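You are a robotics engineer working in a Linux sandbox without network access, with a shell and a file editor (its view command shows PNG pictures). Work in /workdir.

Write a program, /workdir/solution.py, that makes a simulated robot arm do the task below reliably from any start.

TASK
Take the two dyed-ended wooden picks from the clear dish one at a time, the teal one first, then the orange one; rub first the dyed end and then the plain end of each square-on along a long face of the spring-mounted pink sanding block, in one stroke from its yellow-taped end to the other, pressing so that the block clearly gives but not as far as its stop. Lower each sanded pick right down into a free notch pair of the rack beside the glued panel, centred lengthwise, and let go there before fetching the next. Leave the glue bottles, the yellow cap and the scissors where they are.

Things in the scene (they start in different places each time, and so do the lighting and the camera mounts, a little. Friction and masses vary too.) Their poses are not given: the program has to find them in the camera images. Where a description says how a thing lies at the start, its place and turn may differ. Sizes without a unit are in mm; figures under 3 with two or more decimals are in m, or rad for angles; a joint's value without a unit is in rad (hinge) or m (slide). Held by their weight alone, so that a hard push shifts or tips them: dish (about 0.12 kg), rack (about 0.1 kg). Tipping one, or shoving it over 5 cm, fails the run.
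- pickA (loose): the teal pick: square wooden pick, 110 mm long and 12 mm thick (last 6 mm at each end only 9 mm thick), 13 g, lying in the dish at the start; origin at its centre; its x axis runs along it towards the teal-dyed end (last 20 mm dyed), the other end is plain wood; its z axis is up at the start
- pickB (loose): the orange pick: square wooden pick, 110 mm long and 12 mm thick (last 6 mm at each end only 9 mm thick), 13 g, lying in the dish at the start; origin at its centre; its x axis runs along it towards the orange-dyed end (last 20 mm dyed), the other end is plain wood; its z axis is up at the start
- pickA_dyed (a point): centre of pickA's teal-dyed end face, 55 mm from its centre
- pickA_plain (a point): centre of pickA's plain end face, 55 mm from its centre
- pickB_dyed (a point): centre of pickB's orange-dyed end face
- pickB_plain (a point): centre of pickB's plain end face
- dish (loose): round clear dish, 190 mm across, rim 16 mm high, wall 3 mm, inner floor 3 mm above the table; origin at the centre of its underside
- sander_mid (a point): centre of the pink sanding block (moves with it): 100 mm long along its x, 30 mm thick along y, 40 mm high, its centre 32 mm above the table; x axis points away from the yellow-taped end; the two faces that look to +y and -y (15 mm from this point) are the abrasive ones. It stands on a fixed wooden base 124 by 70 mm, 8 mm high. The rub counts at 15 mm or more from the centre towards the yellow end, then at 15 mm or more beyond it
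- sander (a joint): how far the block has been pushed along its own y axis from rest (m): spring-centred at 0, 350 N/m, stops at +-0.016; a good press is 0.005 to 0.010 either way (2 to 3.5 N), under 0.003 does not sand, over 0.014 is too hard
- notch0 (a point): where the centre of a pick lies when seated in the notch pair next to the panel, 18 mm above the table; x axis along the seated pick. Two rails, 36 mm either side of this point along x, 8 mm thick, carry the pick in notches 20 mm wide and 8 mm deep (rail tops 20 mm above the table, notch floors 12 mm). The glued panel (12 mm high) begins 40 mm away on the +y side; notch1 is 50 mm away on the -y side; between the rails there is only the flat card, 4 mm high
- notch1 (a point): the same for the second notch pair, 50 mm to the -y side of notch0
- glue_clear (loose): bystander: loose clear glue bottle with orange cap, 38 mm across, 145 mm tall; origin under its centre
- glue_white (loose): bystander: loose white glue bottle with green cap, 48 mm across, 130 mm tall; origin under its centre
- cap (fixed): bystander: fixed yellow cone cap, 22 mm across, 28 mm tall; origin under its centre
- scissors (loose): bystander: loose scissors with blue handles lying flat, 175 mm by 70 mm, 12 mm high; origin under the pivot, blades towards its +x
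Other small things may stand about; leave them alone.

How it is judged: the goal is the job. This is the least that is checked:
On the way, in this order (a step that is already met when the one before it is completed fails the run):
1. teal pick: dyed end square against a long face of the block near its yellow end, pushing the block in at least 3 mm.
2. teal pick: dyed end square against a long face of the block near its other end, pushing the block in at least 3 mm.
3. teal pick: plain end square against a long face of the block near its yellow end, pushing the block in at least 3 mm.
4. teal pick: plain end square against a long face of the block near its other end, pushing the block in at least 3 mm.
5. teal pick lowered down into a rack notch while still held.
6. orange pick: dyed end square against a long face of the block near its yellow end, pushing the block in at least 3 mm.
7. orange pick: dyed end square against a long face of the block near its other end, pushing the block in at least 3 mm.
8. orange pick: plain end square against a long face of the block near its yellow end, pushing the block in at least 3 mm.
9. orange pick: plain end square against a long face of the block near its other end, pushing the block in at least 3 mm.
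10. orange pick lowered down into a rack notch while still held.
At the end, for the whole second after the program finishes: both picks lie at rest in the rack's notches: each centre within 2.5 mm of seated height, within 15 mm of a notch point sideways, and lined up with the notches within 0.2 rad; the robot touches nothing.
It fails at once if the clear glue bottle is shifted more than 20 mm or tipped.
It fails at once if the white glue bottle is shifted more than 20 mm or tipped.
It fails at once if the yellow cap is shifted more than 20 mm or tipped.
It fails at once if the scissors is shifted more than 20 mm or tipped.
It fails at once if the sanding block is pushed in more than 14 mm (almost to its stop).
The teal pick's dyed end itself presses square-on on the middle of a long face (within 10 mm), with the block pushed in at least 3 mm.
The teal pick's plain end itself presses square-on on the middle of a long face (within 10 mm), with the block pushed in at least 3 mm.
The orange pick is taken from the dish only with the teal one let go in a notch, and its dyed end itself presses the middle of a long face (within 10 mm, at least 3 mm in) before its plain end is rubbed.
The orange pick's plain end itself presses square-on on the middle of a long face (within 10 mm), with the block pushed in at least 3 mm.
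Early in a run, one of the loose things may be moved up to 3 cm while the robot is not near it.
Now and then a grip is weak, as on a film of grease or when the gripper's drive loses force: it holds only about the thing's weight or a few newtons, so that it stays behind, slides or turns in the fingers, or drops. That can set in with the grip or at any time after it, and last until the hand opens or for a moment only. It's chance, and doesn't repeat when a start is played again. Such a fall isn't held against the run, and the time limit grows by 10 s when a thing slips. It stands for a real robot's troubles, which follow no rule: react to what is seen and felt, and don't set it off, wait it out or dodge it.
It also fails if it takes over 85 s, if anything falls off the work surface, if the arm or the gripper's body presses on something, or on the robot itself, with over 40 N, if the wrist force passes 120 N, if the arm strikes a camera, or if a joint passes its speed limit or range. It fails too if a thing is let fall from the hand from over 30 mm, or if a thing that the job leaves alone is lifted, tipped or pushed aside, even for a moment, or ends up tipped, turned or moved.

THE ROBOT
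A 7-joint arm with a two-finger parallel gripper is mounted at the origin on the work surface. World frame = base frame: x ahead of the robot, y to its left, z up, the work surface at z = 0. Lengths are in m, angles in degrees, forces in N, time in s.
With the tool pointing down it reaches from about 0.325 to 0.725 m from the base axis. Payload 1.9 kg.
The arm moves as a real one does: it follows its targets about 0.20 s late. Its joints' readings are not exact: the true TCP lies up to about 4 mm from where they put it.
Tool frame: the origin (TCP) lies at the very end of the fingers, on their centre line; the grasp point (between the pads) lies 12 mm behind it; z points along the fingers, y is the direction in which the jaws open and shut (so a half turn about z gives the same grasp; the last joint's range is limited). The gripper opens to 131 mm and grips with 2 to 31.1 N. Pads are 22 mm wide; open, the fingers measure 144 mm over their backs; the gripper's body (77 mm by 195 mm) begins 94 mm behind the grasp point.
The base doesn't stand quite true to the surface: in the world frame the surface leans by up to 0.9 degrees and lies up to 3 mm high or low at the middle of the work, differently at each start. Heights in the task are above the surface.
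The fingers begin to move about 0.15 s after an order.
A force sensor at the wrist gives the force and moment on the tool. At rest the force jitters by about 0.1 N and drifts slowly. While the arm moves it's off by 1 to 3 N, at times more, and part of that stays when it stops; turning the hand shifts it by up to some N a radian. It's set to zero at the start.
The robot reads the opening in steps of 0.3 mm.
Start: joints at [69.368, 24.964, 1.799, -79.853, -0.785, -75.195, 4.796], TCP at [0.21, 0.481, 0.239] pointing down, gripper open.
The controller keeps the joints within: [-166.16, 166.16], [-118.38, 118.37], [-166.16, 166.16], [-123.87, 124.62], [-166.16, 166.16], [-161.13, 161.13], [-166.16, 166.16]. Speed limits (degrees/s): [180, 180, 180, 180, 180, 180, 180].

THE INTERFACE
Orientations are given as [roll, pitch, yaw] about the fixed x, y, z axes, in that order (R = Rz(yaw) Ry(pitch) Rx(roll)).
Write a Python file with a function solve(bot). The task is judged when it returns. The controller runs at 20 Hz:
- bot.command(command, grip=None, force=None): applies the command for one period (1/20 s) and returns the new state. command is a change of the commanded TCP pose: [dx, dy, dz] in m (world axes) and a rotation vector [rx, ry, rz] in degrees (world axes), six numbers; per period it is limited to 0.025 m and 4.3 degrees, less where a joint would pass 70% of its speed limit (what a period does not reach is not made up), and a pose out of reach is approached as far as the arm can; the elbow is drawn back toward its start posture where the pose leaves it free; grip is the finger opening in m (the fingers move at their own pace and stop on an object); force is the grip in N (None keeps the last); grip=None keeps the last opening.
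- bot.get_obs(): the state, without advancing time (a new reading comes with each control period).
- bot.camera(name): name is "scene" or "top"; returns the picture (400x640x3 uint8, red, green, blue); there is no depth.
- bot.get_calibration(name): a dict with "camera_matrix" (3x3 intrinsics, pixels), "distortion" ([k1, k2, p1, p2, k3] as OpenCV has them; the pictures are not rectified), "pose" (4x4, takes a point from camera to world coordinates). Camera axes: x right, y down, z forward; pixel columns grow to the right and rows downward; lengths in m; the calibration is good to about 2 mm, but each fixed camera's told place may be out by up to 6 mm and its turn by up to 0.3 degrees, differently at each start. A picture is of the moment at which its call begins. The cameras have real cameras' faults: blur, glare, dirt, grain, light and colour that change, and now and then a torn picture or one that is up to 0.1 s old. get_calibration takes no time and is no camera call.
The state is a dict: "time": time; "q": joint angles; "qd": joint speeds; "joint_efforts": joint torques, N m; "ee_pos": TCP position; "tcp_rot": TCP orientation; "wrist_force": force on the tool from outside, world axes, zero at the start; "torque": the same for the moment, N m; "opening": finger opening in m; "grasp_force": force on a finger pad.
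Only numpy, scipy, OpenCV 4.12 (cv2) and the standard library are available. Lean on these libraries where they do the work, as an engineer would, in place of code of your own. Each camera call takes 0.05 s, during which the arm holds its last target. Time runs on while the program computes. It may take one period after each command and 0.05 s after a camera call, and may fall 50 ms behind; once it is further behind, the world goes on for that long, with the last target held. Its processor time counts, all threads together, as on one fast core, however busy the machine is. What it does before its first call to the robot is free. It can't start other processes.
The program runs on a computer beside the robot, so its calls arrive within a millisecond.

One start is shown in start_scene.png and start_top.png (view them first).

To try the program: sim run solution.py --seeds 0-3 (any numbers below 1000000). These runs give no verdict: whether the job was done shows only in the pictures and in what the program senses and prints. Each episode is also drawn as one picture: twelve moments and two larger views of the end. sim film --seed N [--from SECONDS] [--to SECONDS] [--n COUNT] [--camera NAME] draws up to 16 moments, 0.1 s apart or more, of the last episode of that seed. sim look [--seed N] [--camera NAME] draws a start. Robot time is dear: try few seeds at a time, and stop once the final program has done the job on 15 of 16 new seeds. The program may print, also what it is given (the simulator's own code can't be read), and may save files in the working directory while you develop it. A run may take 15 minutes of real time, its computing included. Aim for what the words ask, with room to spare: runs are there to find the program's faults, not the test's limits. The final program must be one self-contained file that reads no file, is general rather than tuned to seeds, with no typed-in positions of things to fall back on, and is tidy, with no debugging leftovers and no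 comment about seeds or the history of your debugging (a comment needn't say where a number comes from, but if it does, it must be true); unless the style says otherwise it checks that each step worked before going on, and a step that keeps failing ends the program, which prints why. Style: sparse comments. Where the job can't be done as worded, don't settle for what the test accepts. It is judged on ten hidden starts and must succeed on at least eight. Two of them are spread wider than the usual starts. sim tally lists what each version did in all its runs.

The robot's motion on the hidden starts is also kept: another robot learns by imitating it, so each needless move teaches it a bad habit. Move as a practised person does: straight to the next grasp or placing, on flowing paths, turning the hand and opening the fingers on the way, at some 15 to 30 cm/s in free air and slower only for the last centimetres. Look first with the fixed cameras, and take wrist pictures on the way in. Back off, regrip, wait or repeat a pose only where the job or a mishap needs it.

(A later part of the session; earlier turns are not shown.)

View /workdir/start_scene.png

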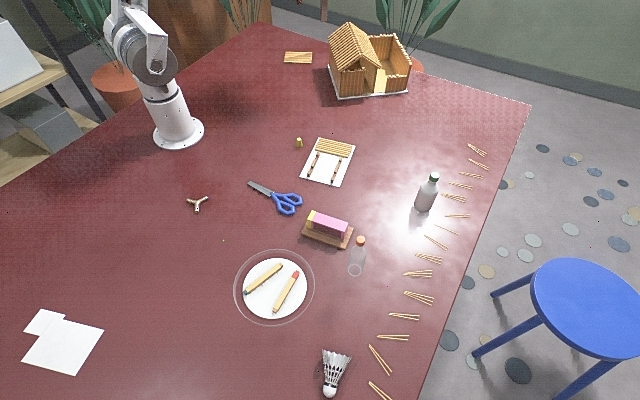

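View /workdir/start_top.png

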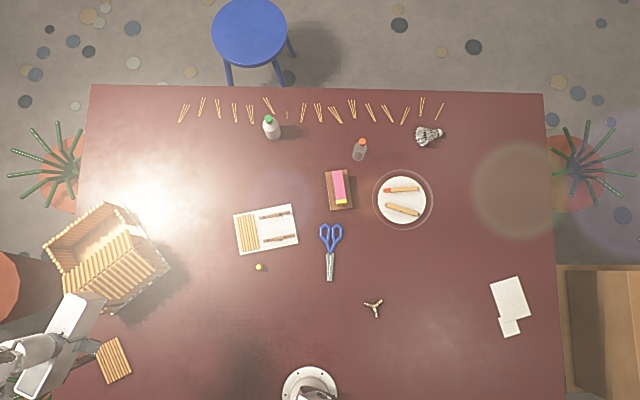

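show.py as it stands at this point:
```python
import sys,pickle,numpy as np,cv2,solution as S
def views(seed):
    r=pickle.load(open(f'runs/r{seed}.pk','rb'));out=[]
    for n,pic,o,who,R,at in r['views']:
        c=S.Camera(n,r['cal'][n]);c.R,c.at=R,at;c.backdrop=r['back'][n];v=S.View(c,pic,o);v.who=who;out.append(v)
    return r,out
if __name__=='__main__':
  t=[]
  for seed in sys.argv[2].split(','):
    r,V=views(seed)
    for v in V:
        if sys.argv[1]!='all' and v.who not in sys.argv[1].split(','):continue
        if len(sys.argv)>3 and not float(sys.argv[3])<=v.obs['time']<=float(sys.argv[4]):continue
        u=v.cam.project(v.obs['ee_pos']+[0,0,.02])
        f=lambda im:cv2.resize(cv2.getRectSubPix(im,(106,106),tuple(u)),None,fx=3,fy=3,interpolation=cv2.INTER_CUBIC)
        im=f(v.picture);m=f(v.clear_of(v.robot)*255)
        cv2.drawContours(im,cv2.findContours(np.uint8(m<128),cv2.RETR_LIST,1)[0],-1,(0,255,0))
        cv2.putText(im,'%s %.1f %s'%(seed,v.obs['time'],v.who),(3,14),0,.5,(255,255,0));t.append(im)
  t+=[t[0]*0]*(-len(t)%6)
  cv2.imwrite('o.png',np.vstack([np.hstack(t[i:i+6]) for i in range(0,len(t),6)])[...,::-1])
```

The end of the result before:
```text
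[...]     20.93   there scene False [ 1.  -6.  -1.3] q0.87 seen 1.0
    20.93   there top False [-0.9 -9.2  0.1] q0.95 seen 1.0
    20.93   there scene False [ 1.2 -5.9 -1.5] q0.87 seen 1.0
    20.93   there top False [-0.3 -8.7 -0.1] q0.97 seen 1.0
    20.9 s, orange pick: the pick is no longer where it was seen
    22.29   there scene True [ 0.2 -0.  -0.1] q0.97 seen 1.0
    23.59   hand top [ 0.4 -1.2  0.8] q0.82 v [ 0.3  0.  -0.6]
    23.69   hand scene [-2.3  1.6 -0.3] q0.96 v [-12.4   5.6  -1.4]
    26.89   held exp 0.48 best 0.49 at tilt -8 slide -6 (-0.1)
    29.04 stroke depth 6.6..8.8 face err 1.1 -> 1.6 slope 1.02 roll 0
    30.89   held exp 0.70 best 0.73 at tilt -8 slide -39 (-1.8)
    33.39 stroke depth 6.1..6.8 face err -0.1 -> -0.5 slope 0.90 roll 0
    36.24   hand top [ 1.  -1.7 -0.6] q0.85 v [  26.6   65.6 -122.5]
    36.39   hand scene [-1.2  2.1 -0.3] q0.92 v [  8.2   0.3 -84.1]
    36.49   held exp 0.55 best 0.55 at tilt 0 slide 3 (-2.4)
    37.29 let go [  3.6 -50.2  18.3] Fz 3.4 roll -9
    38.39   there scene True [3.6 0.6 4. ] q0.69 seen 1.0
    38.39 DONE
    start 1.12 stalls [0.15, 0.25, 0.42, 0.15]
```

```bash
cd /workdir; cat > t8.py <<'E'
from show import *
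np.set_printoptions(precision=1,suppress=True,linewidth=200)
rows=[]
for seed,key,t1 in (('22','dish',22),('11','rack',19),('13','rack',17.3)):
    r,V=views(seed);t=[]
    for v in V:
        if v.cam.name=='scene' and v.obs['time']<t1:
            u=v.cam.project(r[key][1]);im=cv2.resize(cv2.getRectSubPix(v.picture,(100,100),tuple(u)),None,fx=2.7,fy=2.7,interpolation=cv2.INTER_CUBIC)
            cv2.putText(im,'%s %.1f'%(seed,v.obs['time']),(3,14),0,.5,(255,255,0));t.append(im)
    t=(t+[t[0]*0]*14)[:14];rows+=[np.hstack(t[:7]),np.hstack(t[7:])]
cv2.imwrite('o.png',np.vstack(rows)[...,::-1])
r,V=views(22)
for o in r['log']:
    if 4.4<o['time']<6.2:print('%.2f'%o['time'],o['ee_pos']*1e3,o['cmd'][:3]*1e3,o['wrist_force'],o['torque']*100,'%.1f %.1f'%(o['opening']*1e3,o['grasp_force']))
E
python3 t8.py
```

View /workdir/o.png

```text
4.42 [556.9  86.6  16.9] [554.1  84.4   6.8] [-0.2  0.3 -0. ] [-1.7 -1.1  1.3] 34.0 0.0
4.47 [556.6  86.6  13.8] [554.   84.5   5.3] [-0.2  0.8  0. ] [-1.9  0.4  0.8] 34.0 0.0
4.53 [556.3  86.5  11. ] [554.   84.5   3.9] [0.2 0.9 0.1] [-2.   0.5  0.7] 34.0 0.0
4.58 [556.1  86.4   8.7] [554.   84.5   2.7] [-0.1  0.2 -0.4] [-1.7  0.3  1. ] 34.0 0.0
4.62 [556.2  86.4   6.9] [554.   84.5   1.4] [ 0.1  0.5 -0. ] [-0.9 -0.3  0.9] 34.0 0.0
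4.67 [556.2  86.4   5.3] [554.   84.5   0.1] [0.1 0.5 0.3] [-0.7  0.8  1.4] 34.0 0.0
4.72 [556.3  86.3   3.8] [554.   84.5  -1.1] [0.4 0.5 0.2] [-1.1 -0.7  2.6] 34.0 0.0
4.78 [556.3  86.4   2.4] [554.   84.5  -2.4] [0.1 0.5 0.1] [-1.  -0.4  1.1] 34.0 0.0
4.83 [556.1  86.3   1.1] [554.   84.5  -3.6] [0.  0.5 0.3] [-0.9  0.2  1.6] 34.0 0.0
4.88 [556.   86.3   0.7] [554.   84.5  -4.8] [-0.5  1.1  7.1] [10.2 29.1  0.5] 34.0 3.5
4.92 [556.   86.3   0.6] [554.   84.5   0.7] [-1.5  1.4 13.2] [23.1 68.2 -0.1] 34.0 6.6
4.97 [556.   86.3   0.7] [554.   84.5   2.2] [-1.2  1.5 12.9] [23.5 61.4 -0.9] 34.0 6.3
5.03 [556.   86.3   0.8] [554.   84.5   2.2] [-0.   0.9  8.7] [13.4 24.8  0.1] 34.0 4.1
5.08 [556.   86.3   0.9] [554.   84.5   2.2] [1.1 0.5 4. ] [  5.4 -12.8   0.7] 34.0 1.9
5.17 [552.1  86.9   0.7] [554.   84.5   2.2] [-2.   0.6  2.5] [ 4.5 39.   1.5] 20.7 1.3
5.28 [553.   86.2   0.8] [554.   84.5   2.2] [ 0.4  0.  -0.3] [-2.3 -2.2  0.8] 11.7 25.0
5.33 [552.8  86.    0.9] [554.   84.5   2.2] [ 0.2  0.1 -0.2] [-1.8  0.3  1.4] 11.7 25.0
5.38 [552.7  86.    1. ] [554.   84.5   2.5] [ 0.5  0.2 -0.2] [-1.6  0.6  1.2] 11.7 25.0
5.42 [552.7  85.9   1.2] [554.   84.5   3.6] [ 0.4  0.2 -0.1] [-0.7  0.2  0.9] 11.7 25.0
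5.47 [552.7  85.7   1.5] [554.   84.5   6.5] [0.5 0.  0.3] [-1.2 -0.4  1.4] 11.7 25.0
5.53 [552.7  85.6   2. ] [554.   84.5  11.7] [ 0.3  0.3 -0.1] [-2.6  0.5  1.9] 11.7 25.0
5.58 [552.7  85.6   3.3] [554.   84.5  19.5] [ 0.4  0.1 -0.5] [-1.4 -1.7  1. ] 11.7 25.0
5.62 [552.3  85.6   5.9] [554.   84.5  29.6] [ 0.3  0.4 -0.3] [-0.4  0.3  1.8] 11.7 25.0
5.67 [551.7  85.5  10.2] [554.   84.3  41.3] [-0.2  0.2 -1.3] [-0.4  1.2  0.2] 11.7 25.0
5.72 [551.3  85.4  16.6] [553.7  83.3  53. ] [ 0.2  0.  -1.2] [-0.5  1.8  1.5] 11.7 25.0
5.78 [551.8  85.5  25.3] [553.1  80.9  63.5] [-0.4  0.1  0. ] [-1.   0.8  0.3] 11.7 25.0
5.83 [552.7  85.4  35.5] [551.9  76.2  71.7] [ 0.9 -0.1 -0.3] [ 0.6 -0.3  1.4] 11.7 25.0
5.88 [553.4  84.7  45.9] [550.2  69.1  77.4] [ 0.9 -0.3  1.1] [ 0.9 -0.9 -0.1] 11.7 25.0
5.92 [553.5  82.7  55.6] [547.8  59.7  80.7] [ 0.4  0.3 -0. ] [ 3.  -1.4  1.1] 11.7 25.0
5.97 [552.9  79.   64.1] [545.   48.5  82.1] [-0.1  0.9  0.1] [ 2.4  1.2 -0.7] 11.7 25.0
6.03 [552.4  73.2  71. ] [541.9  36.3  82.5] [0.4 1.4 0.7] [ 4.8 -3.6  0.6] 11.7 25.0
6.08 [550.6  64.9  75.7] [538.8  23.7  82.6] [-0.5  1.2  0.4] [ 3.1 -2.  -0.6] 11.7 25.0
6.12 [547.8  54.7  78.5] [535.6  11.1  82.6] [-0.7 -0.   0.1] [ 1.7 -0.3  1.9] 11.7 25.0
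6.17 [544.4  43.4  80.1] [532.4  -1.5  82.6] [ 0.8  0.7 -0. ] [0.6 1.  1.2] 11.7 25.0
```

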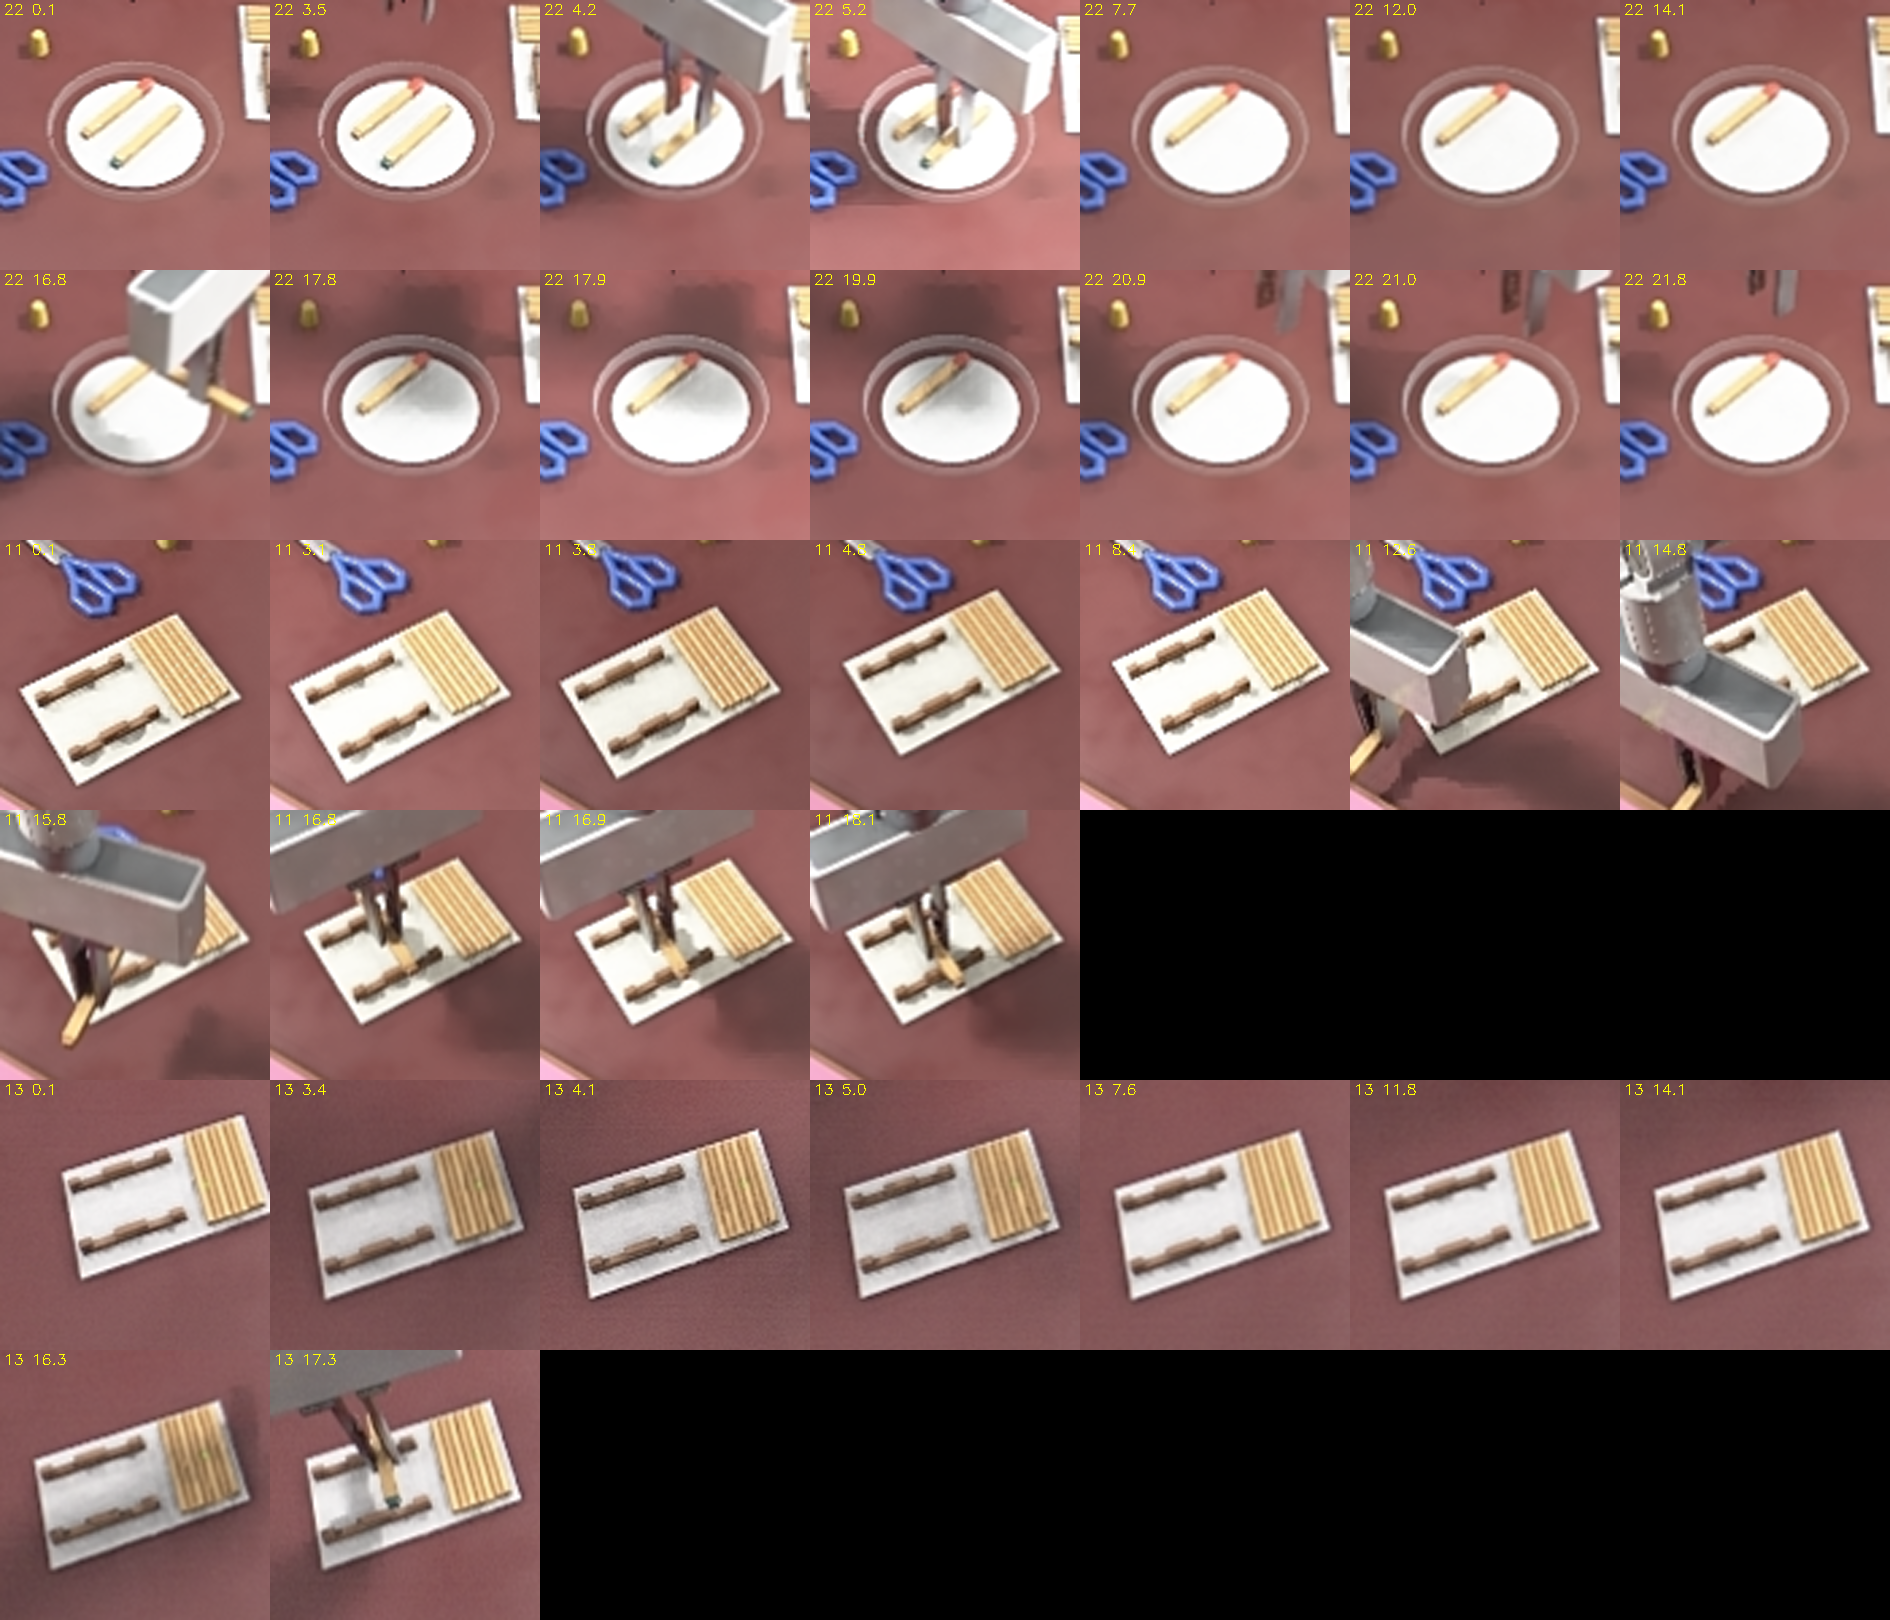

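```bash
cd /workdir; cat > t9.py <<'E'
import sys,pickle,numpy as np,solution as S
np.set_printoptions(precision=1,suppress=True,linewidth=200)
for seed in sys.argv[1:]:
    r=pickle.load(open(f'runs/r{seed}.pk','rb'));cams={n:S.Camera(n,r['cal'][n]) for n in('top','scene')};print('seed',seed)
    for e in r['ev']:
        if e[0]=='hand' and e[1]<40:
            c=cams[e[2]];ray,pt,cov,v=e[3];d=c.told_R@ray;M=np.c_[np.eye(2),-d[:2]/d[2]]
            o=min(r['log'],key=lambda o:abs(o['time']-e[1]))
            print(' %.1f %5s'%(e[1],e[2]),'at',(pt*100).round(),'yaw %4d'%o['tcp_rot'][2],'off',M@(c.told_at+d-pt)*1e3,'v',(M@v*1e3).round(),'sd',np.sqrt(np.diag(cov)-1e-6)*1e3,'servo',(o['ee_pos']-o['cmd'][:3])*1e3)
E
python3 t9.py 13 23 22 11
```

```text
seed 13
 4.0   top at [53.  5. 22.] yaw  -83 off [9.1 2.4] v [-10. -30.] sd [0.2 0.2] servo [ 0.7  4.  20.9]
 4.1 scene at [53.  5. 20.] yaw  -83 off [-1.5  3. ] v [ 52. -86.] sd [0.2 0.1] servo [ 4.7  3.6 13.8]
 4.9   top at [53.  5. 17.] yaw  -84 off [8.9 1.8] v [0. 0.] sd [0.3 0.2] servo [ 2.4  1.8 -1.4]
 5.0 scene at [52.  4. 17.] yaw  -84 off [-1.1  2.2] v [-34.  -5.] sd [0.2 0.1] servo [-1.   1.4 -1.4]
 17.1   top at [ 35. -29.  23.] yaw  -34 off [ 2.5 -3.1] v [-23. -46.] sd [1.5 1.1] servo [ 3.6  5.4 21.3]
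 17.3 scene at [ 35. -29.  22.] yaw  -34 off [-5.2 -0.6] v [ 80. -37.] sd [0.1 0.1] servo [ 1.4  1.4 12.3]
 22.3   top at [58.  4. 18.] yaw  -84 off [8.  1.9] v [-0. -1.] sd [0.3 0.4] servo [0.6 0.6 0.7]
 22.4 scene at [58.  4. 17.] yaw  -84 off [-1.4  1.6] v [ 3. -5.] sd [0.1 0.1] servo [0.7 0.6 0.1]
 34.5   top at [ 32. -33.  23.] yaw  -34 off [ 3.2 -3. ] v [ -5. -28.] sd [0.6 0.4] servo [ 1.6  4.9 20.3]
 34.6 scene at [ 32. -33.  22.] yaw  -34 off [-5.8 -1.1] v [ 86. -32.] sd [0.1 0.1] servo [ 0.8  1.4 11.5]
seed 23
 3.4   top at [48. 25. 22.] yaw   35 off [ 6.3 -4.1] v [ -5. -56.] sd [0.2 0.2] servo [ 0.5  0.1 20.4]
 3.5 scene at [48. 25. 20.] yaw   35 off [1.  5.4] v [  52. -113.] sd [0.4 0.4] servo [ 3.7 -0.7 12.7]
 4.3   top at [48. 25. 17.] yaw   35 off [ 7.7 -3.4] v [-0.  0.] sd [0.3 0.3] servo [ 1.6  0.  -1.5]
 4.4 scene at [48. 25. 17.] yaw   35 off [1.1 4.2] v [ 17. -12.] sd [0.5 0.6] servo [ 3.3 -1.3 -1.4]
 17.3   top at [ 43. -25.  23.] yaw  -21 off [ 0.3 -9. ] v [-61. -16.] sd [0.3 0.3] servo [ 8.3 -0.5 22.1]
 17.4 scene at [ 43. -25.  22.] yaw  -20 off [-4.4 -0.2] v [ 54. -43.] sd [0.1 0.1] servo [ 3.6 -3.  13. ]
 22.4   top at [51. 20. 17.] yaw   20 off [ 5.1 -5.6] v [-2. -0.] sd [0.5 0.3] servo [ 0.  -0.3  0.3]
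 22.6 scene at [51. 20. 17.] yaw   20 off [-2.6  5.8] v [ 4. -0.] sd [1.3 3.1] servo [ 0.3 -0.2  0.1]
 36.3   top at [ 43. -30.  23.] yaw  -18 off [ 0.  -7.6] v [-64.   8.] sd [0.3 0.3] servo [ 4.3  2.1 20.8]
 36.5 scene at [ 42. -30.  22.] yaw  -19 off [-4.6  0.4] v [ 55. -29.] sd [0.1 0.1] servo [ 1.2  1.5 12.1]
seed 22
 4.0   top at [56.  9. 22.] yaw  -99 off [ 4.4 -3.5] v [-16. -30.] sd [0.3 0.2] servo [ 0.4  3.9 19.8]
 4.2 scene at [56.  9. 20.] yaw -100 off [-1.6  3.9] v [ 43. -85.] sd [0.2 0.1] servo [ 2.8  1.6 13.6]
 5.1   top at [56.  9. 17.] yaw -100 off [ 3.9 -3.6] v [-0.  1.] sd [0.4 0.3] servo [ 2.   1.8 -1.4]
 5.2 scene at [55.  9. 17.] yaw -100 off [-2.4  3.5] v [-38.   4.] sd [0.2 0.2] servo [-1.9  2.4 -1.5]
 17.6   top at [66. 25. 23.] yaw   28 off [  5.8 -10.3] v [-32.  48.] sd [0.4 0.5] servo [-3.  -2.6 21.1]
 17.8 scene at [66. 26. 22.] yaw   29 off [-1.   1.4] v [  43. -128.] sd [0.3 0.6] servo [-1.5 -0.9 12.7]
 23.6   top at [52. 10. 17.] yaw   77 off [ 4.1 -4.4] v [ 0. -0.] sd [0.6 0.7] servo [ 0.2  1.3 -0.7]
 23.7 scene at [52. 10. 17.] yaw   77 off [-3.1  3.3] v [-12.   4.] sd [0.2 0.1] servo [-1.1  1.9 -0.9]
 36.2   top at [68. 24. 22.] yaw   30 off [ 4.6 -5.1] v [-15.  30.] sd [0.3 0.4] servo [-3.2 -2.2 17.3]
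 36.4 scene at [68. 24. 21.] yaw   29 off [-2.2  4.3] v [  35. -107.] sd [0.3 0.4] servo [-1.5 -0.3 10. ]
seed 11
 3.6   top at [60. 22. 22.] yaw   20 off [ 2.2 -3.3] v [-14. -30.] sd [0.6 0.3] servo [-0.5  0.5 19.2]
 3.8 scene at [60. 22. 20.] yaw   20 off [-2.6 -6.3] v [  35. -107.] sd [0.9 2. ] servo [ 2.1 -2.7 12.6]
 4.7   top at [61. 23. 17.] yaw   20 off [-1.3 -3.4] v [0. 1.] sd [0.7 0.3] servo [ 1.5 -0.1 -1.5]
 4.8 scene at [61. 23. 17.] yaw   20 off [  1.7 -11.1] v [11. -3.] sd [0.7 1.2] servo [ 2.7 -0.5 -1.4]
 16.6   top at [ 49. -11.  23.] yaw  -27 off [-3.7 -8.7] v [-27.  46.] sd [1.2 0.9] servo [ 2.5 -4.  23.7]
 16.8 scene at [ 49. -11.  22.] yaw  -25 off [-4.8 -4.9] v [ 44. -57.] sd [0.1 0.1] servo [-0.6 -1.9 14.6]
 18.0   top at [ 49. -11.  19.] yaw  -25 off [-3.2 -6.5] v [10. -5.] sd [1.1 0.6] servo [-1.   0.1 -3.2]
 18.0 scene at [ 49. -11.  19.] yaw  -25 off [-4.4 -4.6] v [-6. 12.] sd [0.1 0.1] servo [-1.   0.1 -3.2]
 19.2   top at [ 49. -11.  19.] yaw  -25 off [-3.2 -6.5] v [11. -5.] sd [1.2 0.7] servo [-1.   0.  -3.2]
 19.2 scene at [ 49. -11.  19.] yaw  -25 off [-4.3 -4.4] v [-6. 11.] sd [0.1 0.2] servo [-1.   0.  -3.2]
 20.5   top at [ 49. -11.  19.] yaw  -25 off [-5.8 -6. ] v [11. -7.] sd [0.9 0.5] servo [-1.   0.  -3.2]
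 20.5 scene at [ 49. -11.  19.] yaw  -25 off [-3.9 -4.5] v [-7. 10.] sd [0.1 0.2] servo [-1.   0.  -3.2]
 30.4   top at [60. 23. 17.] yaw   20 off [-0.5 -3.4] v [-0. -2.] sd [0.9 0.4] servo [ 0.3 -0.   2.1]
 30.5 scene at [60. 23. 17.] yaw   20 off [ -0.9 -11.1] v [ 1. -4.] sd [0.8 1.7] servo [ 0.3 -0.   1.7]
 33.0 scene at [49. -8. 21.] yaw  -24 off [-4.4 -3.9] v [ 42. -64.] sd [0.1 0.1] servo [1.  1.5 9.4]
 34.2   top at [49. -9. 18.] yaw  -24 off [-0.6 -8.8] v [-13.   3.] sd [1.5 0.7] servo [ 0.7 -0.  -5.6]
 34.2 scene at [48. -9. 18.] yaw  -24 off [-4.4 -4.1] v [-16.   7.] sd [0.1 0.1] servo [ 0.7 -0.  -5.6]
 35.6   top at [48. -8. 18.] yaw  -24 off [-1.8 -8.3] v [-17.   4.] sd [1.7 0.9] servo [ 0.4  0.  -5.6]
 35.6 scene at [48. -8. 18.] yaw  -24 off [-4.4 -4.1] v [-21.   8.] sd [0.1 0.1] servo [ 0.4  0.  -5.6]
 36.9 scene at [49. -8. 18.] yaw  -24 off [-4.3 -4. ] v [-12.  21.] sd [0.1 0.1] servo [ 1.   0.5 -5.5]
```

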